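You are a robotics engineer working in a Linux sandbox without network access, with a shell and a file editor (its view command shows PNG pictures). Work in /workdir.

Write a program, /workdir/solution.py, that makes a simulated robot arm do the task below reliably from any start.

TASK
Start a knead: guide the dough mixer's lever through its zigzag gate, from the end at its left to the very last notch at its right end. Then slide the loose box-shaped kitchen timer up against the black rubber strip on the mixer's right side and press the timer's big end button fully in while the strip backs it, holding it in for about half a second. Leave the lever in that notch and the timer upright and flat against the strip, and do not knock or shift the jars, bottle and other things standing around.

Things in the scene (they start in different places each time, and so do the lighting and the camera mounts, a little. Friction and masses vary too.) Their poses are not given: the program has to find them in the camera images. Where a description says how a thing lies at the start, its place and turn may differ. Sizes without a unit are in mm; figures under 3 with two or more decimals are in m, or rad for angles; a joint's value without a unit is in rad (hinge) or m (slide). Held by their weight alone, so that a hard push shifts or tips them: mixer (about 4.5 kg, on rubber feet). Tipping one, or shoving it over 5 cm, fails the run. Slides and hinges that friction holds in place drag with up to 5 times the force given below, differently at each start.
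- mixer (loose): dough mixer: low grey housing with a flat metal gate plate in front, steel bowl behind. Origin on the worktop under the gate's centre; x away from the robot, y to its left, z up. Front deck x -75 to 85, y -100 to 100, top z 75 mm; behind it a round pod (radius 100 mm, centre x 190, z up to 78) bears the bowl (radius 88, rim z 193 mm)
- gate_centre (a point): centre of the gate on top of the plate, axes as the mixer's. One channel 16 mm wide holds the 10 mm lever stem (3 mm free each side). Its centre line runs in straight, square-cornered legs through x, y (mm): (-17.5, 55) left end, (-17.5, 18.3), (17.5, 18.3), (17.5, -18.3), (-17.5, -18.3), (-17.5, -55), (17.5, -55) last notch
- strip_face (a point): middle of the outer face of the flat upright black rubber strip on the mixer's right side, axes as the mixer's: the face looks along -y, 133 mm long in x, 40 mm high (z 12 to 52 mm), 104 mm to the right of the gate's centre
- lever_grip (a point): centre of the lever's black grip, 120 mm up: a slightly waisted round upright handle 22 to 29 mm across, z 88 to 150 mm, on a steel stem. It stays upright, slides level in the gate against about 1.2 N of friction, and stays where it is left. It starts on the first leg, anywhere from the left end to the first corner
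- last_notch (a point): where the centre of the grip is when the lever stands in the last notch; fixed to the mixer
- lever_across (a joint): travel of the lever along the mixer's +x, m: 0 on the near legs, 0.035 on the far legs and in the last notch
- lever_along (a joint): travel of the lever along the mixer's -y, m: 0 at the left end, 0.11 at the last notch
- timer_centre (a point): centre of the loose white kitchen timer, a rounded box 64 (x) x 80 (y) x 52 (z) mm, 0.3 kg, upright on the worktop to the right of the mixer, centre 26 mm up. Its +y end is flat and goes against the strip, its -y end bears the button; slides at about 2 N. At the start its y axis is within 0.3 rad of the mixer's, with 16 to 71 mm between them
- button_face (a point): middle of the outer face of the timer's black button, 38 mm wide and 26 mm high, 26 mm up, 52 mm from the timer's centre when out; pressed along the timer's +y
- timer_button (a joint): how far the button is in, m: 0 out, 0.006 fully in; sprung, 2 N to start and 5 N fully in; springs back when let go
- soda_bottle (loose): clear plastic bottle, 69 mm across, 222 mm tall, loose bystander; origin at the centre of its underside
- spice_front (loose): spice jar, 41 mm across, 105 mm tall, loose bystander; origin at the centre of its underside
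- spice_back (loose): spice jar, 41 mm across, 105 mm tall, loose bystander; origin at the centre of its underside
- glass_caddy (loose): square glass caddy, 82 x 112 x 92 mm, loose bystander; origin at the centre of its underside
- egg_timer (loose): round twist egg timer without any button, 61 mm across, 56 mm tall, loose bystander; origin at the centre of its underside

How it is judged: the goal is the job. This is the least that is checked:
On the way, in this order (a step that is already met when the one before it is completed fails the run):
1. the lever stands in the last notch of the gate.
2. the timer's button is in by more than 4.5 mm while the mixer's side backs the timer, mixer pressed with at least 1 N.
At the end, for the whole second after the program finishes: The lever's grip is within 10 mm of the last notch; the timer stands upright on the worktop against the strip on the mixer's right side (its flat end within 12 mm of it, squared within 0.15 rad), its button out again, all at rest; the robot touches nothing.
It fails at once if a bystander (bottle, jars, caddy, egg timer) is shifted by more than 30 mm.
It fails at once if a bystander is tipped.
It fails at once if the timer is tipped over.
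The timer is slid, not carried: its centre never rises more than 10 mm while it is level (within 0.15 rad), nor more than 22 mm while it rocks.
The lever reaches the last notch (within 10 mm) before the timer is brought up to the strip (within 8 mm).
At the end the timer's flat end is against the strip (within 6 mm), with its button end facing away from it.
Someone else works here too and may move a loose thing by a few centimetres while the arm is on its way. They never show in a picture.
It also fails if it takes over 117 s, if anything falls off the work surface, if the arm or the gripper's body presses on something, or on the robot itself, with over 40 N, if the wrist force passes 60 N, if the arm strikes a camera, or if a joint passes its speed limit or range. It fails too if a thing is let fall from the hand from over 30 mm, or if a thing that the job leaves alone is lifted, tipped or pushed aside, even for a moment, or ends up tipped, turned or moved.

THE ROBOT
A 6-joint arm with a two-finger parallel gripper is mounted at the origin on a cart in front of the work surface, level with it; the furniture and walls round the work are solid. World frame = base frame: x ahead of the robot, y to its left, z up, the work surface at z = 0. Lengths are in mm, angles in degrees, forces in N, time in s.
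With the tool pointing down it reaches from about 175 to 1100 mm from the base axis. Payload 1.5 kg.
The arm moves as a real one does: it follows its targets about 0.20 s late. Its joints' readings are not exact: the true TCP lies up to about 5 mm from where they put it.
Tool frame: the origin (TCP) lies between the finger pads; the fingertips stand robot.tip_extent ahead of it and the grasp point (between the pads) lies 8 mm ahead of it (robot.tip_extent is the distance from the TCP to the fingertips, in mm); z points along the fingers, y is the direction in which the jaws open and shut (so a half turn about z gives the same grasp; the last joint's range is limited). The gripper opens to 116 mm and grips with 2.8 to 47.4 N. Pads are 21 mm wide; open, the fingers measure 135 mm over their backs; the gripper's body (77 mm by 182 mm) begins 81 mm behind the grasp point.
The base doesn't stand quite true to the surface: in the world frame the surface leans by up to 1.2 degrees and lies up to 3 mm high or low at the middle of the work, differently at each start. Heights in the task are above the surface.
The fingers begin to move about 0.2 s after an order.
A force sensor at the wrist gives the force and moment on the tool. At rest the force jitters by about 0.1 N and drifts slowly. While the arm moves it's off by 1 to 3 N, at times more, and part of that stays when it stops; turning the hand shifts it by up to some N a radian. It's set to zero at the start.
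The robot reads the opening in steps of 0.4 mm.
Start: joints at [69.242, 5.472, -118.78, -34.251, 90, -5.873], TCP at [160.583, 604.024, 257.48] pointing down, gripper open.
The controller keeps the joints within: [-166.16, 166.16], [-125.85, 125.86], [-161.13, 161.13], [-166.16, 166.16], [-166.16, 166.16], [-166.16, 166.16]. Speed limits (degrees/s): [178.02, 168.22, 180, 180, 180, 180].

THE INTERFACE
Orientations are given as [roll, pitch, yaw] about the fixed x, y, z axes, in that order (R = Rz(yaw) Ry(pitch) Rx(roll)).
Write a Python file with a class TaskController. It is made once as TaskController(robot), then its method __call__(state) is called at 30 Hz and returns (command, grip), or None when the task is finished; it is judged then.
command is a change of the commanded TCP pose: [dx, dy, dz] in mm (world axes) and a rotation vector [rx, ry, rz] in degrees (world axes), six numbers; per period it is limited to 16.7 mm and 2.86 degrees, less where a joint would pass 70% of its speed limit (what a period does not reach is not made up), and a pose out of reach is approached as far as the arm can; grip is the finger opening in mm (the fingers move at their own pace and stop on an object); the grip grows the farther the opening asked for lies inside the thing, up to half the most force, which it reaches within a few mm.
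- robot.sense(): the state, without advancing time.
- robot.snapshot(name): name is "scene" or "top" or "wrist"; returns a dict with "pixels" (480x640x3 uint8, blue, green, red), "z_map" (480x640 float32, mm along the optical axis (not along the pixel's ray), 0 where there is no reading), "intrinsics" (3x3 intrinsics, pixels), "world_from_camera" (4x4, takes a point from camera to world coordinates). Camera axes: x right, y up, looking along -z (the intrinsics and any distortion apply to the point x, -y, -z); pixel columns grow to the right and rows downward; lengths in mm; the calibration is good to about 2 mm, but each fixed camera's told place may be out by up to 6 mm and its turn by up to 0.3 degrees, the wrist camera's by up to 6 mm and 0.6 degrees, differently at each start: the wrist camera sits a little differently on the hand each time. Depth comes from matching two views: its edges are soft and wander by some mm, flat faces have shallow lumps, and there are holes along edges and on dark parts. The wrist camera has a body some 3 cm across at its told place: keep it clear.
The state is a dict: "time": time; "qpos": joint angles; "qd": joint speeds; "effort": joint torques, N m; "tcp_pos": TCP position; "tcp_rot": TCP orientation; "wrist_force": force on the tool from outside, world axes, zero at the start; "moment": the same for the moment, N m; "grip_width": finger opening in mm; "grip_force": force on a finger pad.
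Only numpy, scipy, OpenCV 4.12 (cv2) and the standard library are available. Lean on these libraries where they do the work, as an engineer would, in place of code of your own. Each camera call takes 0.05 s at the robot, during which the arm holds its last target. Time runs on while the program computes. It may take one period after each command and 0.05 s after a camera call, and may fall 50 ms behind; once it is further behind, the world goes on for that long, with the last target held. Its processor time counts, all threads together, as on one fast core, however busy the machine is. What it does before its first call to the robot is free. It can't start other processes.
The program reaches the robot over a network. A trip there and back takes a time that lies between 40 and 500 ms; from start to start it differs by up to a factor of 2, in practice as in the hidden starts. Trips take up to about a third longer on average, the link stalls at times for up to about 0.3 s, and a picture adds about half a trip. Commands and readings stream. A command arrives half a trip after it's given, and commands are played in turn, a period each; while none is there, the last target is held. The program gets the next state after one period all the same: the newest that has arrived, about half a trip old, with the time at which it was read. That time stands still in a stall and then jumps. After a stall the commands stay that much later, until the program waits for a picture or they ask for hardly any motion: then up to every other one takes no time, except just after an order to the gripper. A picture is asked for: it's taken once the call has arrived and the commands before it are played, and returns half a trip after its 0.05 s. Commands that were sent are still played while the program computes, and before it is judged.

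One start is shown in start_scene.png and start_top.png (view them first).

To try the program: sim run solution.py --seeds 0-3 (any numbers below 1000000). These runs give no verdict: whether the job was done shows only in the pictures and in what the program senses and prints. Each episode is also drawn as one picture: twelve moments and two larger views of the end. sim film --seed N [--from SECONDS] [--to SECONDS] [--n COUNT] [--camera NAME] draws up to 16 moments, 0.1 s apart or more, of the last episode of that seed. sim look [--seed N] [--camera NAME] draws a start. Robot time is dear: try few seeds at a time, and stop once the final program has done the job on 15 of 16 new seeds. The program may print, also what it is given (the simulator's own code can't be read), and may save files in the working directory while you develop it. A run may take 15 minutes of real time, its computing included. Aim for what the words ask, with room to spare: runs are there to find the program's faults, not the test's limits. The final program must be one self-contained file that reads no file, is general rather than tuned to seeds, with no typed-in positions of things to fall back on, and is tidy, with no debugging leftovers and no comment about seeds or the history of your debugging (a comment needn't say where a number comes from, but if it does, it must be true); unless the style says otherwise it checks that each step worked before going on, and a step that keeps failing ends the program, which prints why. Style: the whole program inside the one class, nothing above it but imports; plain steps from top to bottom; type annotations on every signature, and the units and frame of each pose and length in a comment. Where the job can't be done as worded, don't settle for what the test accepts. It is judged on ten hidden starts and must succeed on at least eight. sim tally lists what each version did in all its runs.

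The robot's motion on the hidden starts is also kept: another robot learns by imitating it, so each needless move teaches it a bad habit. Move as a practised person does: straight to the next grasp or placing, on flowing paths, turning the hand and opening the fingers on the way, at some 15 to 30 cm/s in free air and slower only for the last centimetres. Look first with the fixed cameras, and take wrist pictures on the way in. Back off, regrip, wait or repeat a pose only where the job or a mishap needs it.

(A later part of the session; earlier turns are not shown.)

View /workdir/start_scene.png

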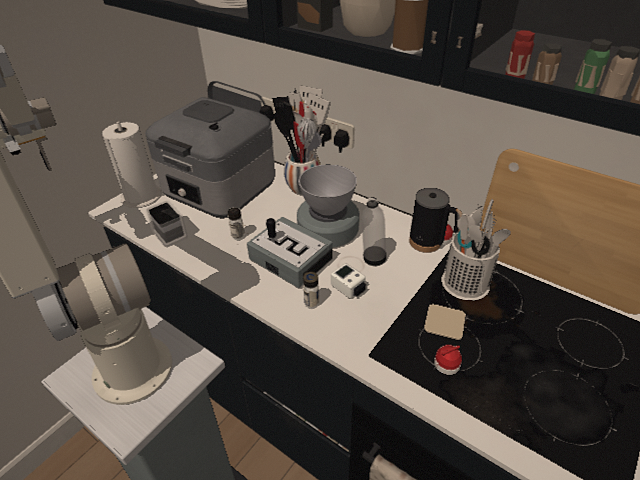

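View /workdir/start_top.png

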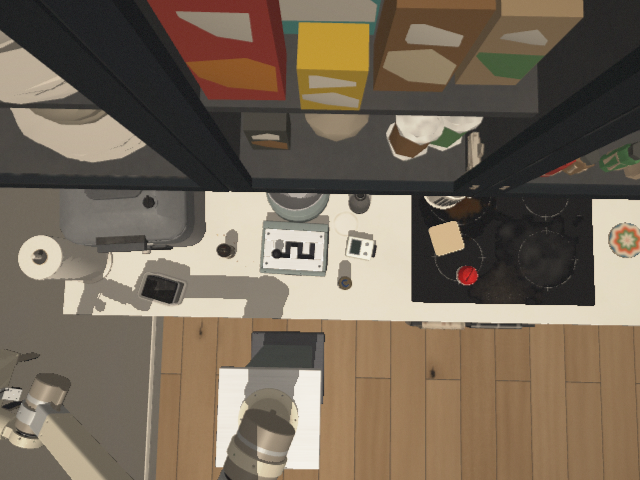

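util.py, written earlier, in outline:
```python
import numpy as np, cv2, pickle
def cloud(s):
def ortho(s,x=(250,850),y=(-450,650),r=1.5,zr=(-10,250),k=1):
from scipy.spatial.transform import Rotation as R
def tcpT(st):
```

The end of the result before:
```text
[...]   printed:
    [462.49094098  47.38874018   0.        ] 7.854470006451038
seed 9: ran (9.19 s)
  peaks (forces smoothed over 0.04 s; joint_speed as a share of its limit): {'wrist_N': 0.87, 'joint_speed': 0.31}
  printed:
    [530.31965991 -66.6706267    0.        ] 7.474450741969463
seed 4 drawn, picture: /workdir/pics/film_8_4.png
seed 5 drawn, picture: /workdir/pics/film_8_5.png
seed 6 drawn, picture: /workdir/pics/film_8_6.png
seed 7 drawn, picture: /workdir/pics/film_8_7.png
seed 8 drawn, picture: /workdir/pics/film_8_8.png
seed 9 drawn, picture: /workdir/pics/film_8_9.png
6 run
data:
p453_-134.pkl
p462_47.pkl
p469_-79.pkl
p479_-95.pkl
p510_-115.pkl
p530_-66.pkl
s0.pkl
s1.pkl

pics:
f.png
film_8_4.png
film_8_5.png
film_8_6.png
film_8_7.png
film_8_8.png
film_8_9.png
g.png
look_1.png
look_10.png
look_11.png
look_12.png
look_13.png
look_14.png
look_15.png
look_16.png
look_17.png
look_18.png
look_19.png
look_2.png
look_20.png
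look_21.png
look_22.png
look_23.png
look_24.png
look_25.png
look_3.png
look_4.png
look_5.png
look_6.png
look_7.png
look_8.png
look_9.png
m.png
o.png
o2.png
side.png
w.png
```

```bash
cd /workdir; python3 -c "
from util import *
import glob
rows=[]
for f in sorted(glob.glob('data/p*')):
  d=pickle.load(open(f,'rb'));rows.append(np.hstack([d[k]['pixels'] for k in ('w1','w2','w3')]))
cv2.imwrite('pics/a.png',np.vstack(rows[:3]));cv2.imwrite('pics/b.png',np.vstack(rows[3:]))
"
```

View /workdir/pics/a.png

View /workdir/pics/b.png

View /workdir/pics/film_8_5.png

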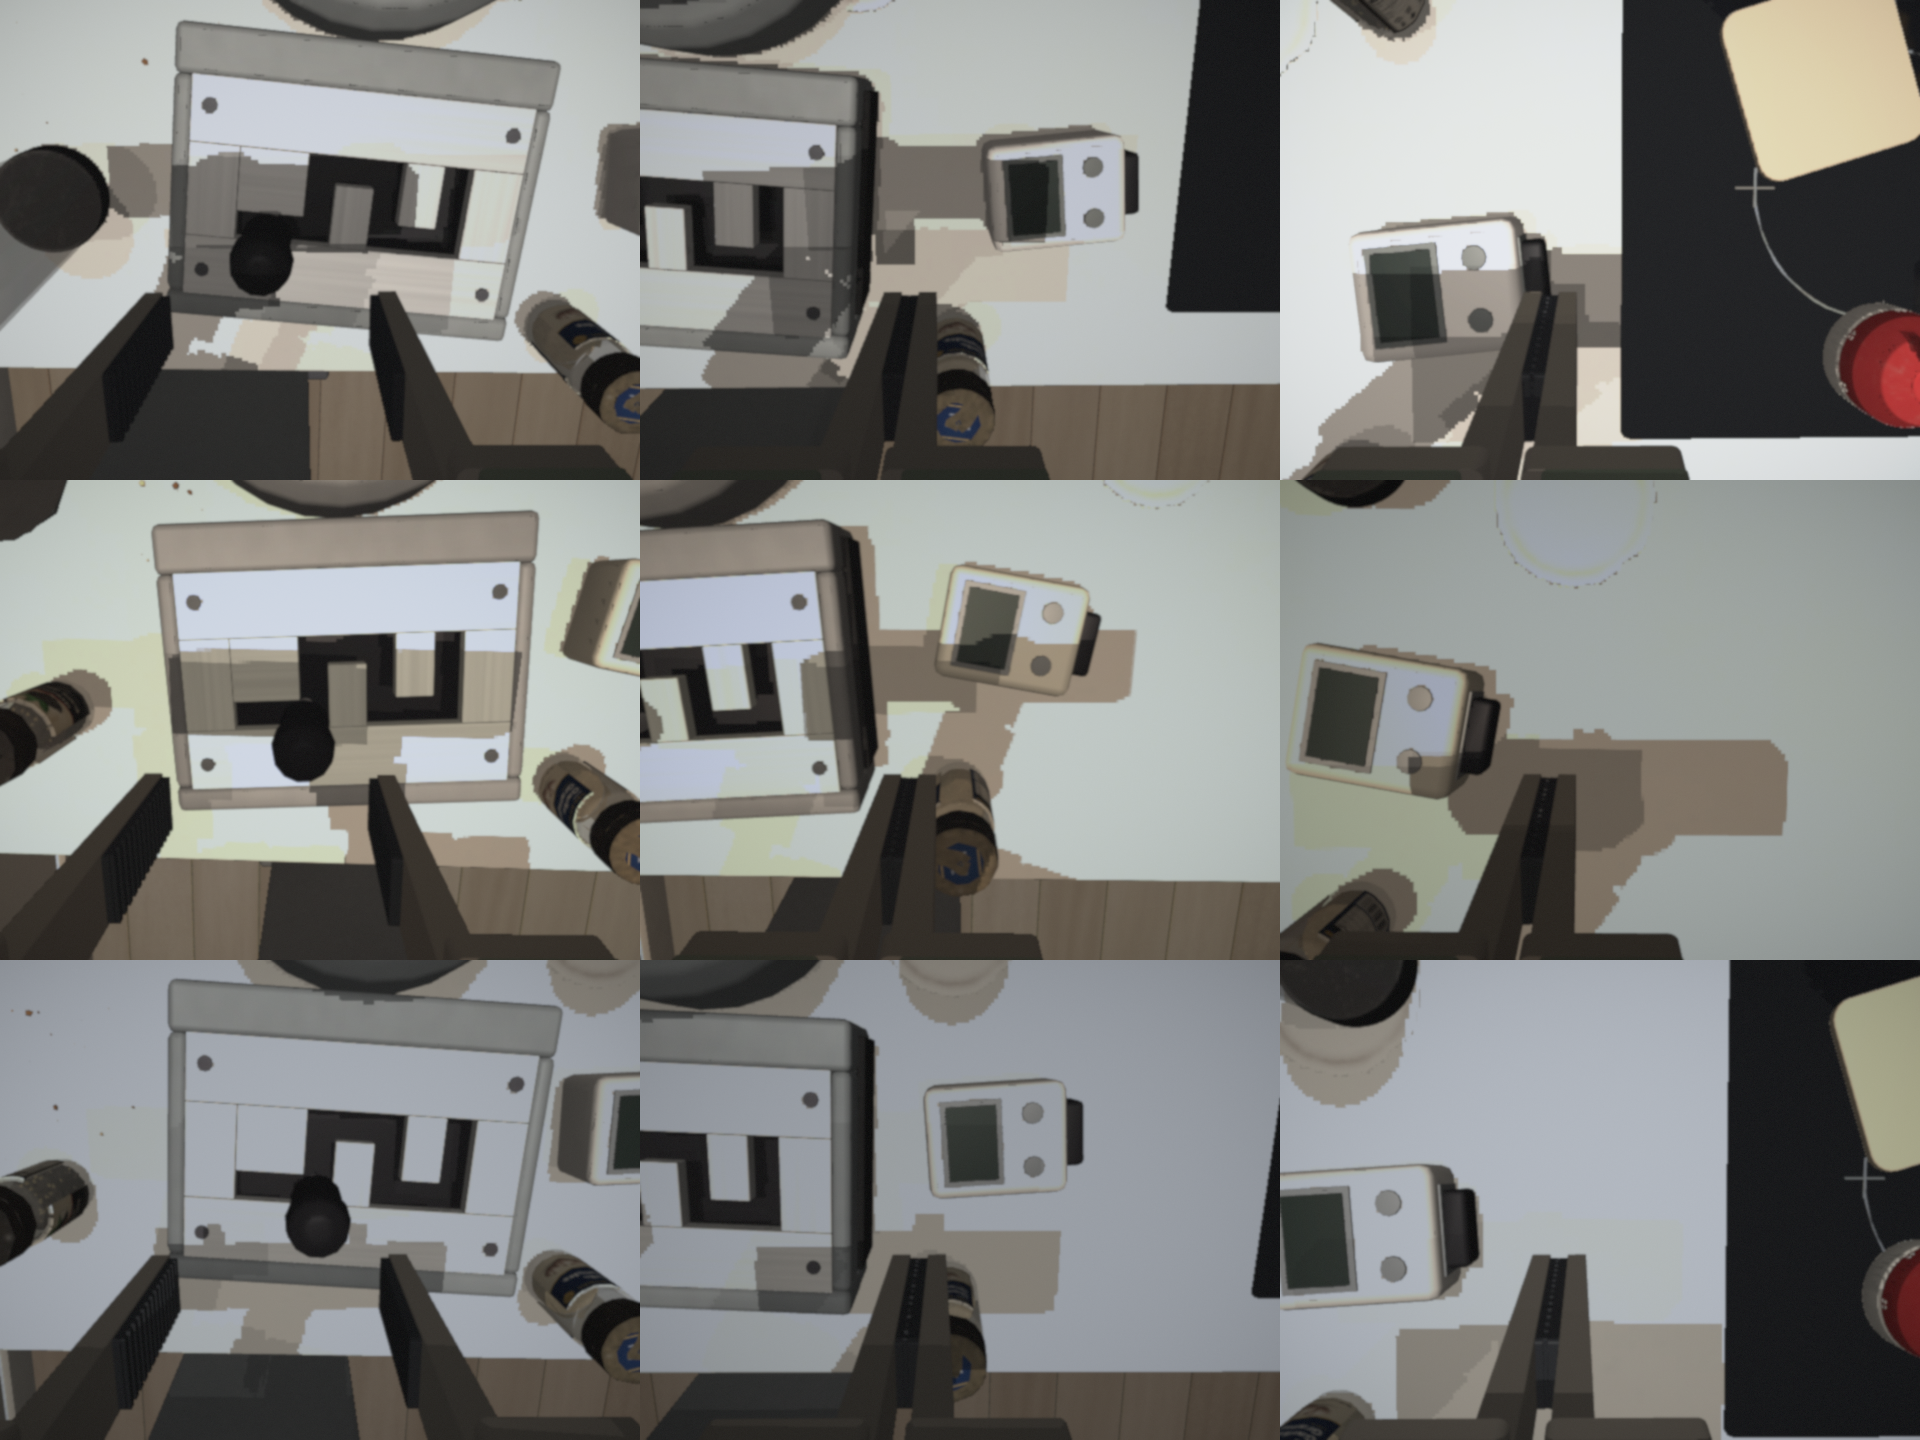

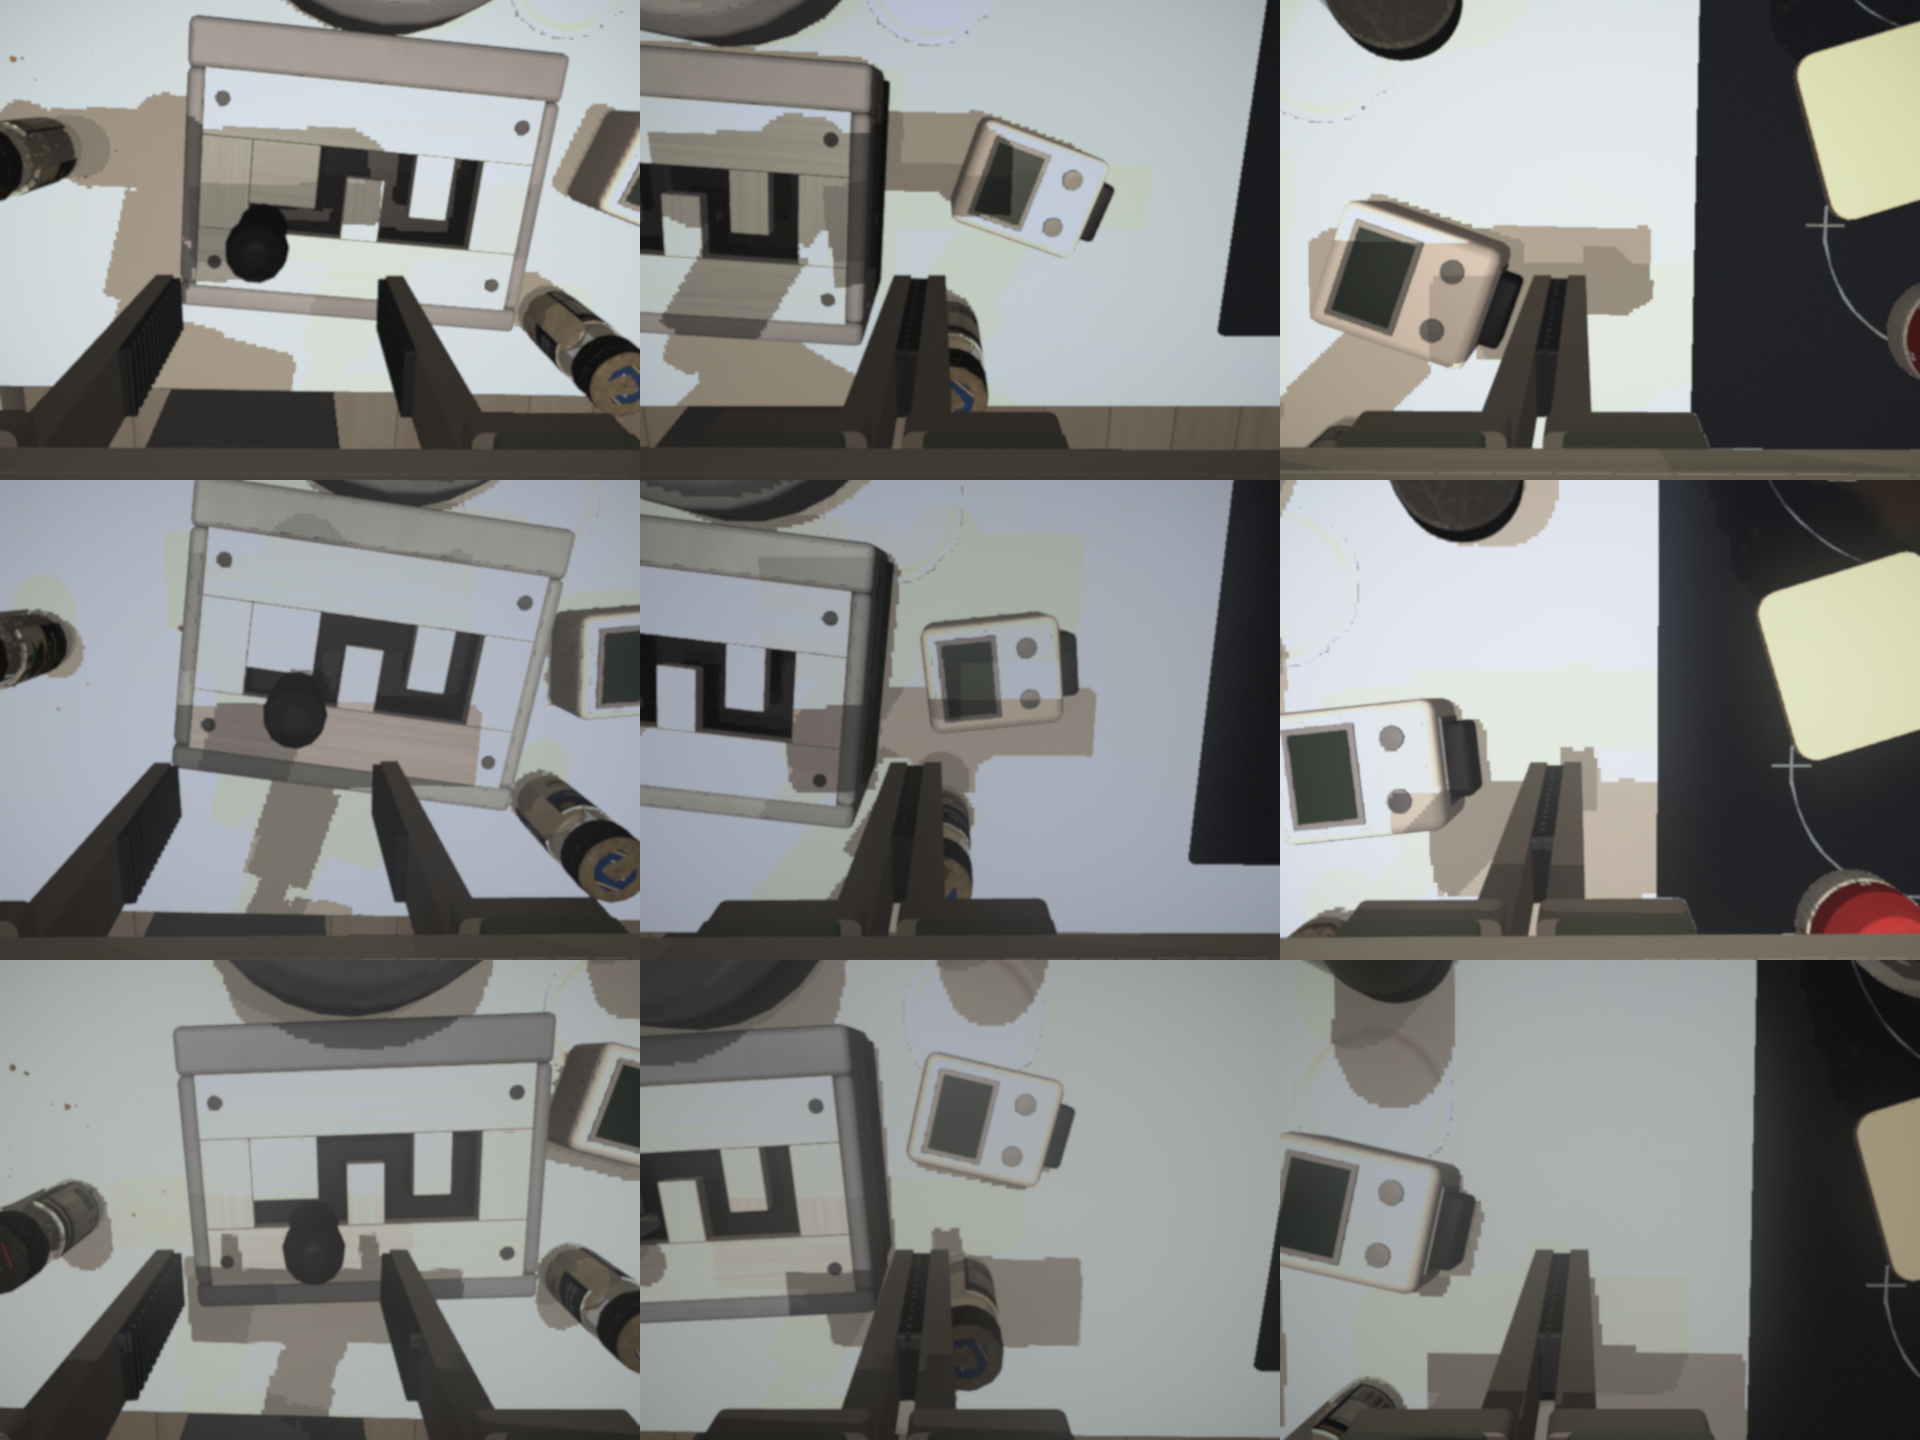

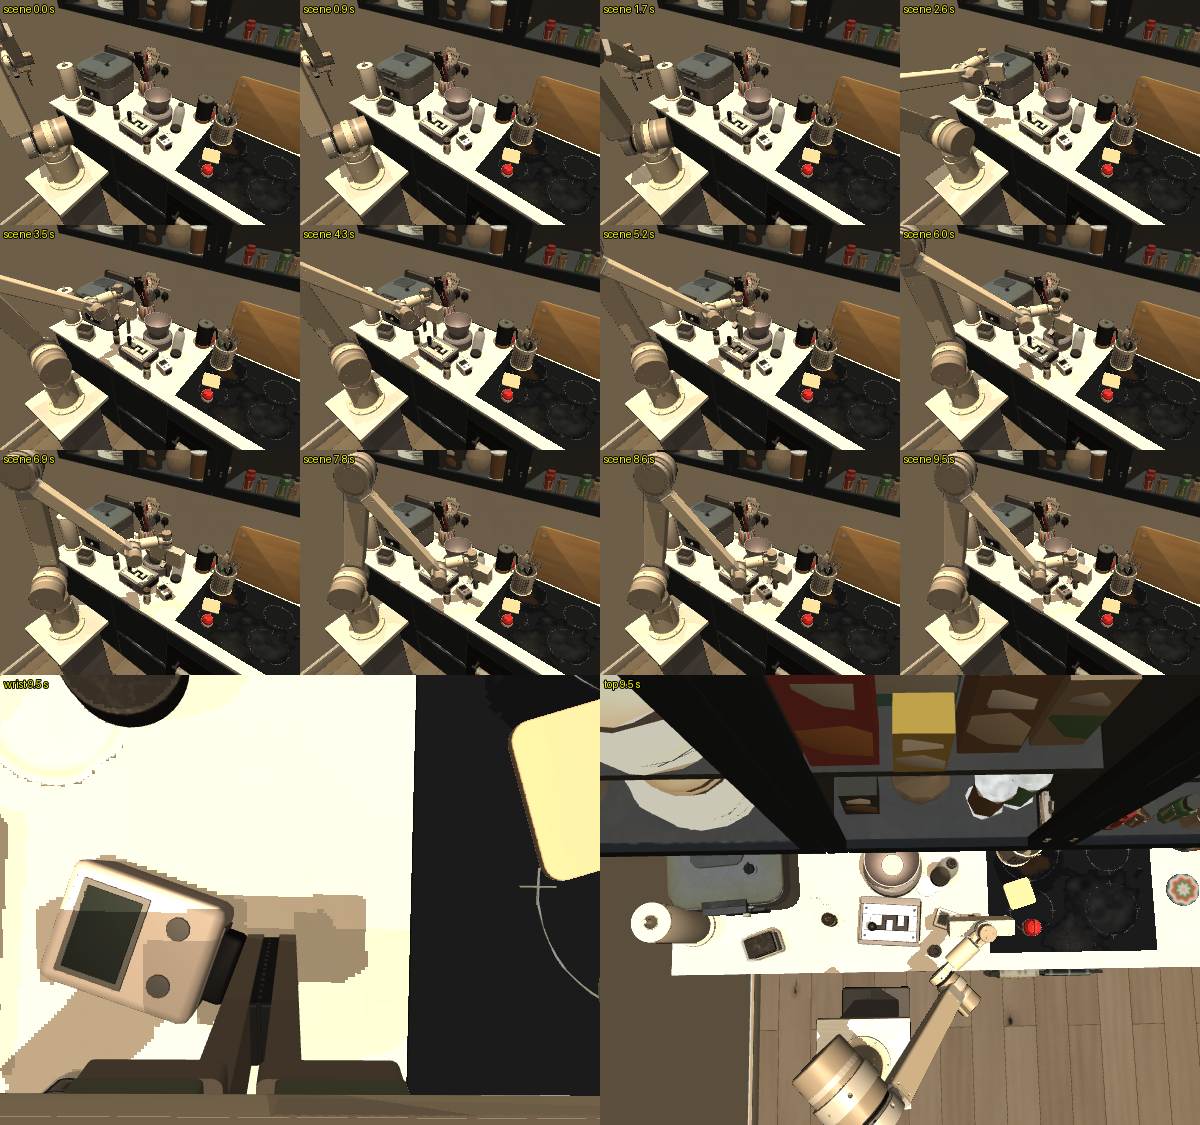

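```bash
cd /workdir; cat > an1.py <<'E'
from util import *
import glob
np.set_printoptions(precision=2,suppress=True,linewidth=160)
def plane(p,tol=(20,8,4,2.5)):
    c=np.array([0,0,np.median(p[:,2])]);A=np.c_[p[:,:2]-[500,-80],np.ones(len(p))]
    for t in tol:
        m=abs(A@c-p[:,2])<t;c=np.linalg.lstsq(A[m],p[m,2],rcond=None)[0]
    return c,np.std((A@c-p[:,2])[m])
ims=[]
for f in sorted(glob.glob('data/p*')):
  d=pickle.load(open(f,'rb'));print(f)
  for k in ('top','scene','w1','w2','w3'):
    P,ok=cloud(d[k]);p=P[ok];q=p[(abs(p[:,2])<30)&(p[:,0]>340)&(p[:,0]<700)&(abs(p[:,1]-d['c'][1])<300)];c,s=plane(q)
    o=''
    if k[0]=='w':
        T=tcpT(d[k]['st']);o=(np.linalg.inv(T)@d[k]['world_from_camera'])[:3,3],d[k]['st']['grip_width']
    q=p[(abs(p[:,2]-c[2]-75)<10)&(abs(p[:,0]-d['c'][0])<60)&(abs(p[:,1]-d['c'][1])<85)]
    c2,s2=plane(q) if len(q)>100 else (c*0,0)
    print(' ',k,np.degrees(c[:2]),round(c[2],1),round(s,2),'| deck',np.degrees(c2[:2]),round(c2[2]-c[2],1),round(s2,2),o)
  # fingers
  M=np.array([[0,.966,.258,77.189],[1,0,0,13.545],[0,.258,-.966,-160.384],[0,0,0,1]])
  A=[];B=[]
  for k,c in (('w1',(0,255,0)),('w2',(0,0,255))):
    s=dict(d[k]);s['world_from_camera']=M;P,ok=cloud(s);p=P[ok];p=p[p[:,2]<25]
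    q=p[(p[:,2]>-35)&(p[:,2]<5)]
    A.append((q[:,1],q[:,0],c));B.append((p[:,0],-p[:,2],c))
  ims.append(np.hstack([plot(A,(-60,60),(-20,20),5,10),plot(B,(-20,40),(-25,100),1.6,10)]))
  L=d['log'];t=np.array([s['time'] for s in L]);print('  n',len(L),'dt>0.05',[(i,round(x,2)) for i,x in enumerate(np.diff(t)) if x>.05])
cv2.imwrite('pics/f.png',np.vstack([np.hstack(ims[i:i+2]) for i in (0,2,4)]))
for i in range(0,len(L),4): print(i,round(L[i]['time'],2),L[i]['tcp_pos'],L[i]['wrist_force'],L[i]['grip_width'])
E
python3 an1.py
```

View /workdir/pics/f.png

```text
data/p453_-134.pkl
  top [0.58 0.72] 5.4 1.4 | deck [0.21 0.87] 73.6 1.39 
  scene [0.68 0.94] 2.3 1.39 | deck [-2.86 -0.6 ] 68.8 1.24 
  w1 [0.24 0.83] 6.7 0.83 | deck [0.1  0.91] 75.2 0.81 (array([  75.09,   11.07, -162.65]), 69.90599999999999)
  w2 [0.24 0.83] 6.8 0.81 | deck [0.07 0.83] 74.9 0.82 (array([  76.8 ,    5.23, -160.58]), 0.382)
  w3 [0.24 0.8 ] 6.4 0.75 | deck [0. 0.] -6.4 0 (array([  81.06,   13.72, -168.17]), 0.382)
  n 175 dt>0.05 [(0, np.float64(0.31)), (24, np.float64(0.06)), (29, np.float64(0.06)), (34, np.float64(0.17)), (41, np.float64(0.05)), (61, np.float64(0.05)), (72, np.float64(0.06)), (78, np.float64(0.05)), (96, np.float64(0.48)), (107, np.float64(0.06)), (125, np.float64(0.07)), (129, np.float64(0.07)), (135, np.float64(0.39)), (157, np.float64(0.05))]
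data/p462_47.pkl
  top [-0.43  0.04] 5.2 1.4 | deck [ 0.01 -0.72] 75.0 1.39 
  scene [0.45 0.09] 1.7 1.42 | deck [ 1.68 -2.89] 79.8 1.35 
  w1 [-0.49 -0.31] 4.5 0.83 | deck [-0.56 -0.36] 75.5 0.8 (array([  75.3 ,   11.4 , -161.93]), 69.90599999999999)
  w2 [-0.42 -0.34] 3.9 0.81 | deck [-0.49 -0.48] 75.6 0.77 (array([  76.35,    5.43, -160.4 ]), 0.382)
  w3 [-0.38 -0.33] 3.1 0.77 | deck [-0. -0.] -3.1 0 (array([  80.81,   13.04, -167.81]), 0.382)
  n 175 dt>0.05 [(0, np.float64(0.28)), (6, np.float64(0.07)), (41, np.float64(0.05)), (48, np.float64(0.05)), (49, np.float64(0.05)), (65, np.float64(0.22)), (66, np.float64(0.06)), (74, np.float64(0.06)), (79, np.float64(0.08)), (81, np.float64(0.07)), (96, np.float64(0.53)), (103, np.float64(0.05)), (109, np.float64(0.06)), (123, np.float64(0.06)), (130, np.float64(0.06)), (135, np.float64(0.34)), (140, np.float64(0.06)), (150, np.float64(0.05)), (171, np.float64(0.07))]
data/p469_-79.pkl
  top [-0.81  0.02] -2.9 1.41 | deck [-1.01  0.5 ] 75.0 1.46 
  scene [-0.76  0.12] 8.6 1.4 | deck [-1.44 -6.47] 67.4 1.2 
  w1 [-0.95  0.41] 10.6 0.84 | deck [-0.99  0.48] 75.3 0.79 (array([  75.2 ,   11.07, -162.46]), 69.90599999999999)
  w2 [-0.92  0.42] 11.7 0.81 | deck [-1.03  0.25] 75.0 0.78 (array([  76.74,    4.67, -160.61]), 0.382)
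  w3 [-0.91  0.49] 12.4 0.76 | deck [-0.  0.] -12.4 0 (array([  80.61,   13.77, -167.  ]), 0.382)
  n 175 dt>0.05 [(0, np.float64(0.26)), (28, np.float64(0.25)), (48, np.float64(0.07)), (67, np.float64(0.06)), (78, np.float64(0.06)), (94, np.float64(0.06)), (96, np.float64(0.55)), (135, np.float64(0.39)), (137, np.float64(0.05)), (148, np.float64(0.06)), (155, np.float64(0.06)), (164, np.float64(0.07))]
data/p479_-95.pkl
  top [-0.02  0.81] -8.0 1.38 | deck [1.34 1.42] 74.4 1.45 
  scene [0.28 1.  ] -4.7 1.38 | deck [1.31 1.51] 74.8 1.33 
  w1 [0.1  0.95] 0.8 0.84 | deck [0.   1.02] 75.4 0.81 (array([  74.93,   10.83, -162.81]), 69.90599999999999)
  w2 [0.09 0.96] 1.1 0.82 | deck [0.04 0.9 ] 75.2 0.8 (array([  76.74,    4.37, -160.59]), 0.382)
  w3 [0.16 1.16] 2.9 0.78 | deck [0. 0.] -2.9 0 (array([  81.97,   14.4 , -169.3 ]), 0.382)
  n 175 dt>0.05 [(0, np.float64(0.46)), (3, np.float64(0.07)), (28, np.float64(0.05)), (42, np.float64(0.06)), (47, np.float64(0.08)), (54, np.float64(0.05)), (57, np.float64(0.06)), (60, np.float64(0.08)), (79, np.float64(0.07)), (84, np.float64(0.08)), (95, np.float64(0.06)), (96, np.float64(0.52)), (100, np.float64(0.08)), (111, np.float64(0.07)), (135, np.float64(0.43)), (140, np.float64(0.1)), (148, np.float64(0.06)), (156, np.float64(0.07))]
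data/p510_-115.pkl
  top [-0.69 -0.14] -6.2 1.39 | deck [-2.06  0.06] 75.0 1.41 
  scene [-0.62 -0.12] 4.2 1.38 | deck [-0. -0.] -4.2 0 
  w1 [-0.75 -0.08] 5.3 0.82 | deck [-0.68 -0.1 ] 74.6 0.8 (array([  76.25,   12.38, -161.51]), 69.90599999999999)
  w2 [-0.72 -0.03] 6.2 0.82 | deck [-0.68 -0.18] 74.3 0.78 (array([  76.75,    3.55, -160.63]), 0.382)
  w3 [-0.76  0.03] 6.7 0.77 | deck [-0.  0.] -6.7 0 (array([  82.23,   14.43, -169.76]), 0.382)
  n 175 dt>0.05 [(0, np.float64(0.38)), (15, np.float64(0.09)), (17, np.float64(0.05)), (29, np.float64(0.08)), (56, np.float64(0.12)), (62, np.float64(0.06)), (76, np.float64(0.09)), (92, np.float64(0.05)), (96, np.float64(0.42)), (97, np.float64(0.17)), (100, np.float64(0.08)), (112, np.float64(0.1)), (127, np.float64(0.08)), (135, np.float64(0.61))]
data/p530_-66.pkl
  top [-0.88 -0.53] 2.9 1.42 | deck [-1.09 -0.98] 75.1 1.38 
  scene [-0.48 -0.22] 7.7 1.39 | deck [-0. -0.] -7.7 0 
  w1 [-0.31 -0.5 ] 4.4 0.83 | deck [-0.65 -0.46] 75.4 0.84 (array([  75.4 ,   11.27, -162.38]), 69.90599999999999)
  w2 [-0.29 -0.45] 4.5 0.82 | deck [-0.59 -0.61] 75.2 0.81 (array([  76.9 ,    6.48, -160.58]), 0.382)
  w3 [-0.29 -0.3 ] 4.8 0.78 | deck [-0. -0.] -4.8 0 (array([  82.77,   14.65, -170.27]), 0.382)
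  n 175 dt>0.05 [(0, np.float64(0.34)), (13, np.float64(0.07)), (19, np.float64(0.06)), (32, np.float64(0.06)), (34, np.float64(0.05)), (43, np.float64(0.09)), (55, np.float64(0.06)), (84, np.float64(0.05)), (91, np.float64(0.05)), (96, np.float64(0.45)), (103, np.float64(0.06)), (116, np.float64(0.06)), (135, np.float64(0.44)), (139, np.float64(0.07)), (150, np.float64(0.08)), (168, np.float64(0.08))]
0 0.0 [160.41 603.61 256.69] [0. 0. 0.] 116.12800000000001
4 0.45 [160.42 603.6  256.69] [ 0.09  0.07 -0.05] 116.12800000000001
8 0.58 [160.42 603.6  256.69] [-0.1  -0.05  0.03] 116.12800000000001
12 0.72 [160.41 603.6  256.69] [-0.16  0.02 -0.2 ] 116.12800000000001
16 0.86 [163.26 600.98 260.41] [0.02 1.32 0.2 ] 105.81400000000001
20 0.99 [170.36 585.1  262.61] [-0.06  0.43 -0.33] 89.006
24 1.11 [179.17 563.67 263.86] [-0.35  0.37 -0.23] 74.108
28 1.23 [192.25 535.1  267.39] [-0.56  0.57 -0.96] 70.288
32 1.35 [207.01 502.89 271.18] [ 0.5  -0.06 -0.25] 69.90599999999999
36 1.52 [232.69 446.99 276.75] [ 0.24 -0.52 -0.41] 69.90599999999999
40 1.62 [247.46 415.28 279.46] [-0.64 -0.93  0.03] 69.90599999999999
44 1.78 [275.83 355.44 283.52] [ 0.04 -1.49 -0.42] 69.90599999999999
48 1.93 [300.78 304.13 285.75] [ 0.34 -1.05 -0.04] 69.90599999999999
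52 2.06 [324.34 256.88 286.52] [-0.48 -0.89  0.2 ] 69.90599999999999
56 2.19 [347.47 211.7  285.87] [-0.47 -0.5   0.27] 69.90599999999999
60 2.31 [366.   174.27 284.14] [-0.9  -1.46 -0.3 ] 69.90599999999999
64 2.44 [385.16 135.32 280.29] [-0.32 -1.12  0.37] 69.90599999999999
68 2.58 [402.26  99.64 270.99] [-0.94 -2.11  0.33] 69.90599999999999
72 2.72 [419.91  70.17 264.35] [-1.21 -1.63  0.49] 69.90599999999999
76 2.85 [436.64  44.85 257.42] [-1.8  -1.7   0.47] 69.90599999999999
80 2.98 [451.31  23.93 249.32] [-1.48 -2.07  0.16] 69.90599999999999
84 3.11 [463.37   8.14 241.32] [-2.3  -1.99 -0.03] 69.90599999999999
88 3.26 [474.89  -5.57 232.32] [-2.06 -1.85 -0.29] 69.90599999999999
92 3.39 [485.94 -15.   225.45] [-2.03 -2.15  0.21] 69.90599999999999
96 3.5 [493.98 -20.92 219.85] [-2.62 -2.14  0.17] 69.90599999999999
100 4.06 [508.24 -31.04 206.06] [-2.56 -1.73  0.04] 69.90599999999999
104 4.2 [508.44 -31.14 206.14] [-2.53 -1.74 -0.26] 69.90599999999999
108 4.32 [508.49 -31.69 206.01] [-2.54 -1.5  -0.05] 69.90599999999999
112 4.47 [508.74 -37.8  205.73] [-2.29 -0.9  -0.06] 58.06400000000001
116 4.57 [509.17 -47.73 205.42] [-2.71 -1.27  0.21] 45.07600000000001
120 4.73 [510.23 -73.29 204.7 ] [-2.34 -2.31 -0.48] 23.302
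124 4.87 [511.17 -98.84 203.97] [-2.32 -1.41 -0.04] 5.7299999999999995
128 5.0 [ 512.1  -125.67  203.22] [-2.34 -1.96 -0.32] 0.382
132 5.12 [ 512.89 -149.27  202.57] [-2.83 -1.55  0.33] 0.382
136 5.67 [ 515.42 -214.77  200.77] [-2.54 -2.16 -0.16] 0.382
140 5.84 [ 515.51 -215.52  200.85] [-2.4  -1.81 -0.18] 0.382
144 5.95 [ 515.55 -215.66  200.88] [-2.44 -1.81  0.07] 0.382
148 6.05 [ 515.63 -216.22  200.89] [-2.32 -1.41 -0.27] 0.382
152 6.22 [ 516.71 -223.66  200.88] [-2.43 -1.09  0.06] 0.382
156 6.36 [ 518.85 -238.93  200.21] [-2.65 -0.88 -0.14] 0.382
160 6.48 [ 521.49 -259.68  197.56] [-1.79 -1.76  0.  ] 0.382
164 6.62 [ 524.27 -283.33  191.49] [-2.27 -1.54 -0.41] 0.382
168 6.72 [ 526.32 -300.9   183.86] [-2.51 -2.45  0.41] 0.382
172 6.89 [ 528.74 -321.68  167.49] [-2.54 -1.94 -0.31] 0.382
```

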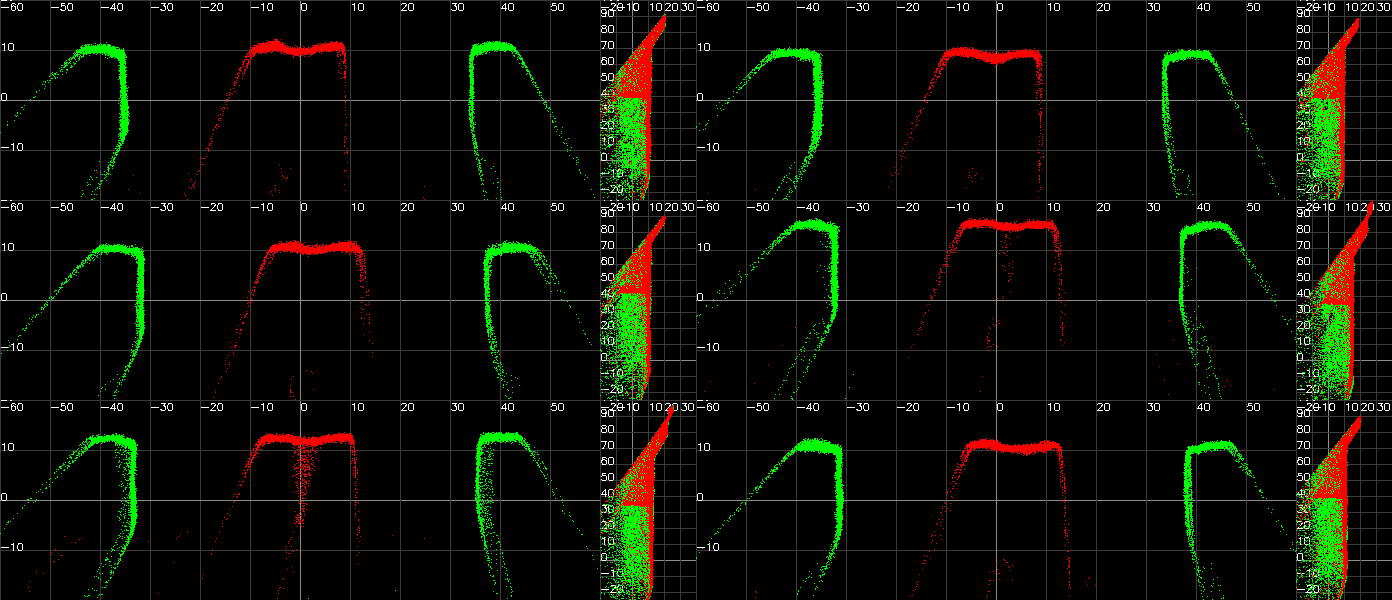

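```bash
cd /workdir; cat > an2.py <<'E'
from util import *
import glob
from scipy import ndimage as ndi
np.set_printoptions(precision=2,suppress=True,linewidth=160)
def plane(p,tol=(20,8,4,2.5)):
    c=np.array([0,0,np.median(p[:,2])]);A=np.c_[p[:,:2],np.ones(len(p))]
    for t in tol:
        m=abs(A@c-p[:,2])<t;c=np.linalg.lstsq(A[m],p[m,2],rcond=None)[0]
    return c
def frame(c,x,y,yaw):
    n=np.r_[-c[:2],1];n/=np.linalg.norm(n);e=np.array([np.cos(yaw),np.sin(yaw),0]);e-=n*(e@n);e/=np.linalg.norm(e)
    T=np.eye(4);T[:3,:3]=np.c_[e,np.cross(n,e),n];T[:3,3]=x,y,c@[x,y,1];return T
def warp(s,F,z,h,r):
    A=np.array([[0,-r,h[0]],[-r,0,h[1]],[0,0,z],[0,0,1]])
    H=s['intrinsics']@np.diag([1,-1,-1])@(np.linalg.inv(s['world_from_camera'])@F@A)[:3]
    return cv2.warpPerspective(s['pixels'],H,(int(2*h[1]/r),int(2*h[0]/r)),flags=cv2.WARP_INVERSE_MAP|cv2.INTER_CUBIC)
ims=[];pl=[]
for f in sorted(glob.glob('data/p*')):
  d=pickle.load(open(f,'rb'));s=d['w2'];P,ok=cloud(s);c=plane(P[ok&(abs(P[...,2])<25)][::7])
  h=P[...,2]-P[...,:2]@c[:2]-c[2];m=ok&(abs(h-52)<5);l,n=ndi.label(ndi.binary_opening(m,iterations=3));k=np.bincount(l[l>0]).argmax();p=P[l==k]
  print(np.median(h[l==k]))
  F=frame(c,*p[:,:2].mean(0),0);g=warp(s,F,52,(50,60),.25);gr=cv2.cvtColor(g,cv2.COLOR_BGR2GRAY)
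  best=None
  for th in range(25,120,3):
    cs,_=cv2.findContours((gr<th).astype(np.uint8),cv2.RETR_EXTERNAL,cv2.CHAIN_APPROX_NONE)
    for q in cs:
      r=cv2.minAreaRect(q);a=cv2.contourArea(q)
      if 12000<a<24000:
        sc=a/(r[1][0]*r[1][1])
        if best is None or sc>best[0]:best=sc,r
  r=best[1];print(best);ang=(r[2]+45)%90-45
  o=F@[50-r[0][1]*.25,60-r[0][0]*.25,0,1];F=frame(c,o[0],o[1],-np.radians(ang))
  g=warp(s,F,52,(45,75),.2)
  for k in range(0,750,50): g[:12,k+25]=(0,0,255)
  ims.append(g)
  sets=[];s2=[]
  for k,col in (('w1',(0,255,0)),('w2',(255,100,0)),('w3',(0,0,255))):
    P,ok=cloud(d[k]);q=(P[ok]-F[:3,3])@F[:3,:3];a=q[abs(q[:,0])<12];sets.append((-a[:,1],a[:,2],col))
  pl.append(plot(sets,(-50,80),(-5,60),5.77,10)[:,:750])
cv2.imwrite('pics/t.png',np.vstack([np.hstack(ims[i:i+2]) for i in (0,2,4)]))
cv2.imwrite('pics/t2.png',np.vstack([np.hstack(pl[i:i+2]) for i in (0,2,4)]))
E
python3 an2.py
```

View /workdir/pics/t.png

View /workdir/pics/t2.png

```text
51.85411843673093
(0.9317753894775538, ((180.3522491455078, 213.64730834960938), (190.2753448486328, 128.42518615722656), 84.67724609375))
52.5728064250113
(0.8442358388105543, ((186.88661193847656, 201.81234741210938), (135.4744110107422, 181.54299926757812), 10.491477012634277))
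52.53824858088316
(0.9680893860182661, ((185.94583129882812, 214.59933471679688), (167.0681915283203, 111.1619873046875), 86.84928131103516))
52.50386121367566
(0.8856972785032405, ((181.6993408203125, 186.45643615722656), (123.86908721923828, 190.09117126464844), 20.13630485534668))
51.90266509132927
(0.9024537997101948, ((184.12298583984375, 217.54934692382812), (190.22085571289062, 138.21644592285156), 84.22566986083984))
52.41490984507077
(0.9753845152194345, ((191.7567596435547, 195.2711181640625), (108.93853759765625, 165.24093627929688), 13.1906099319458))
```

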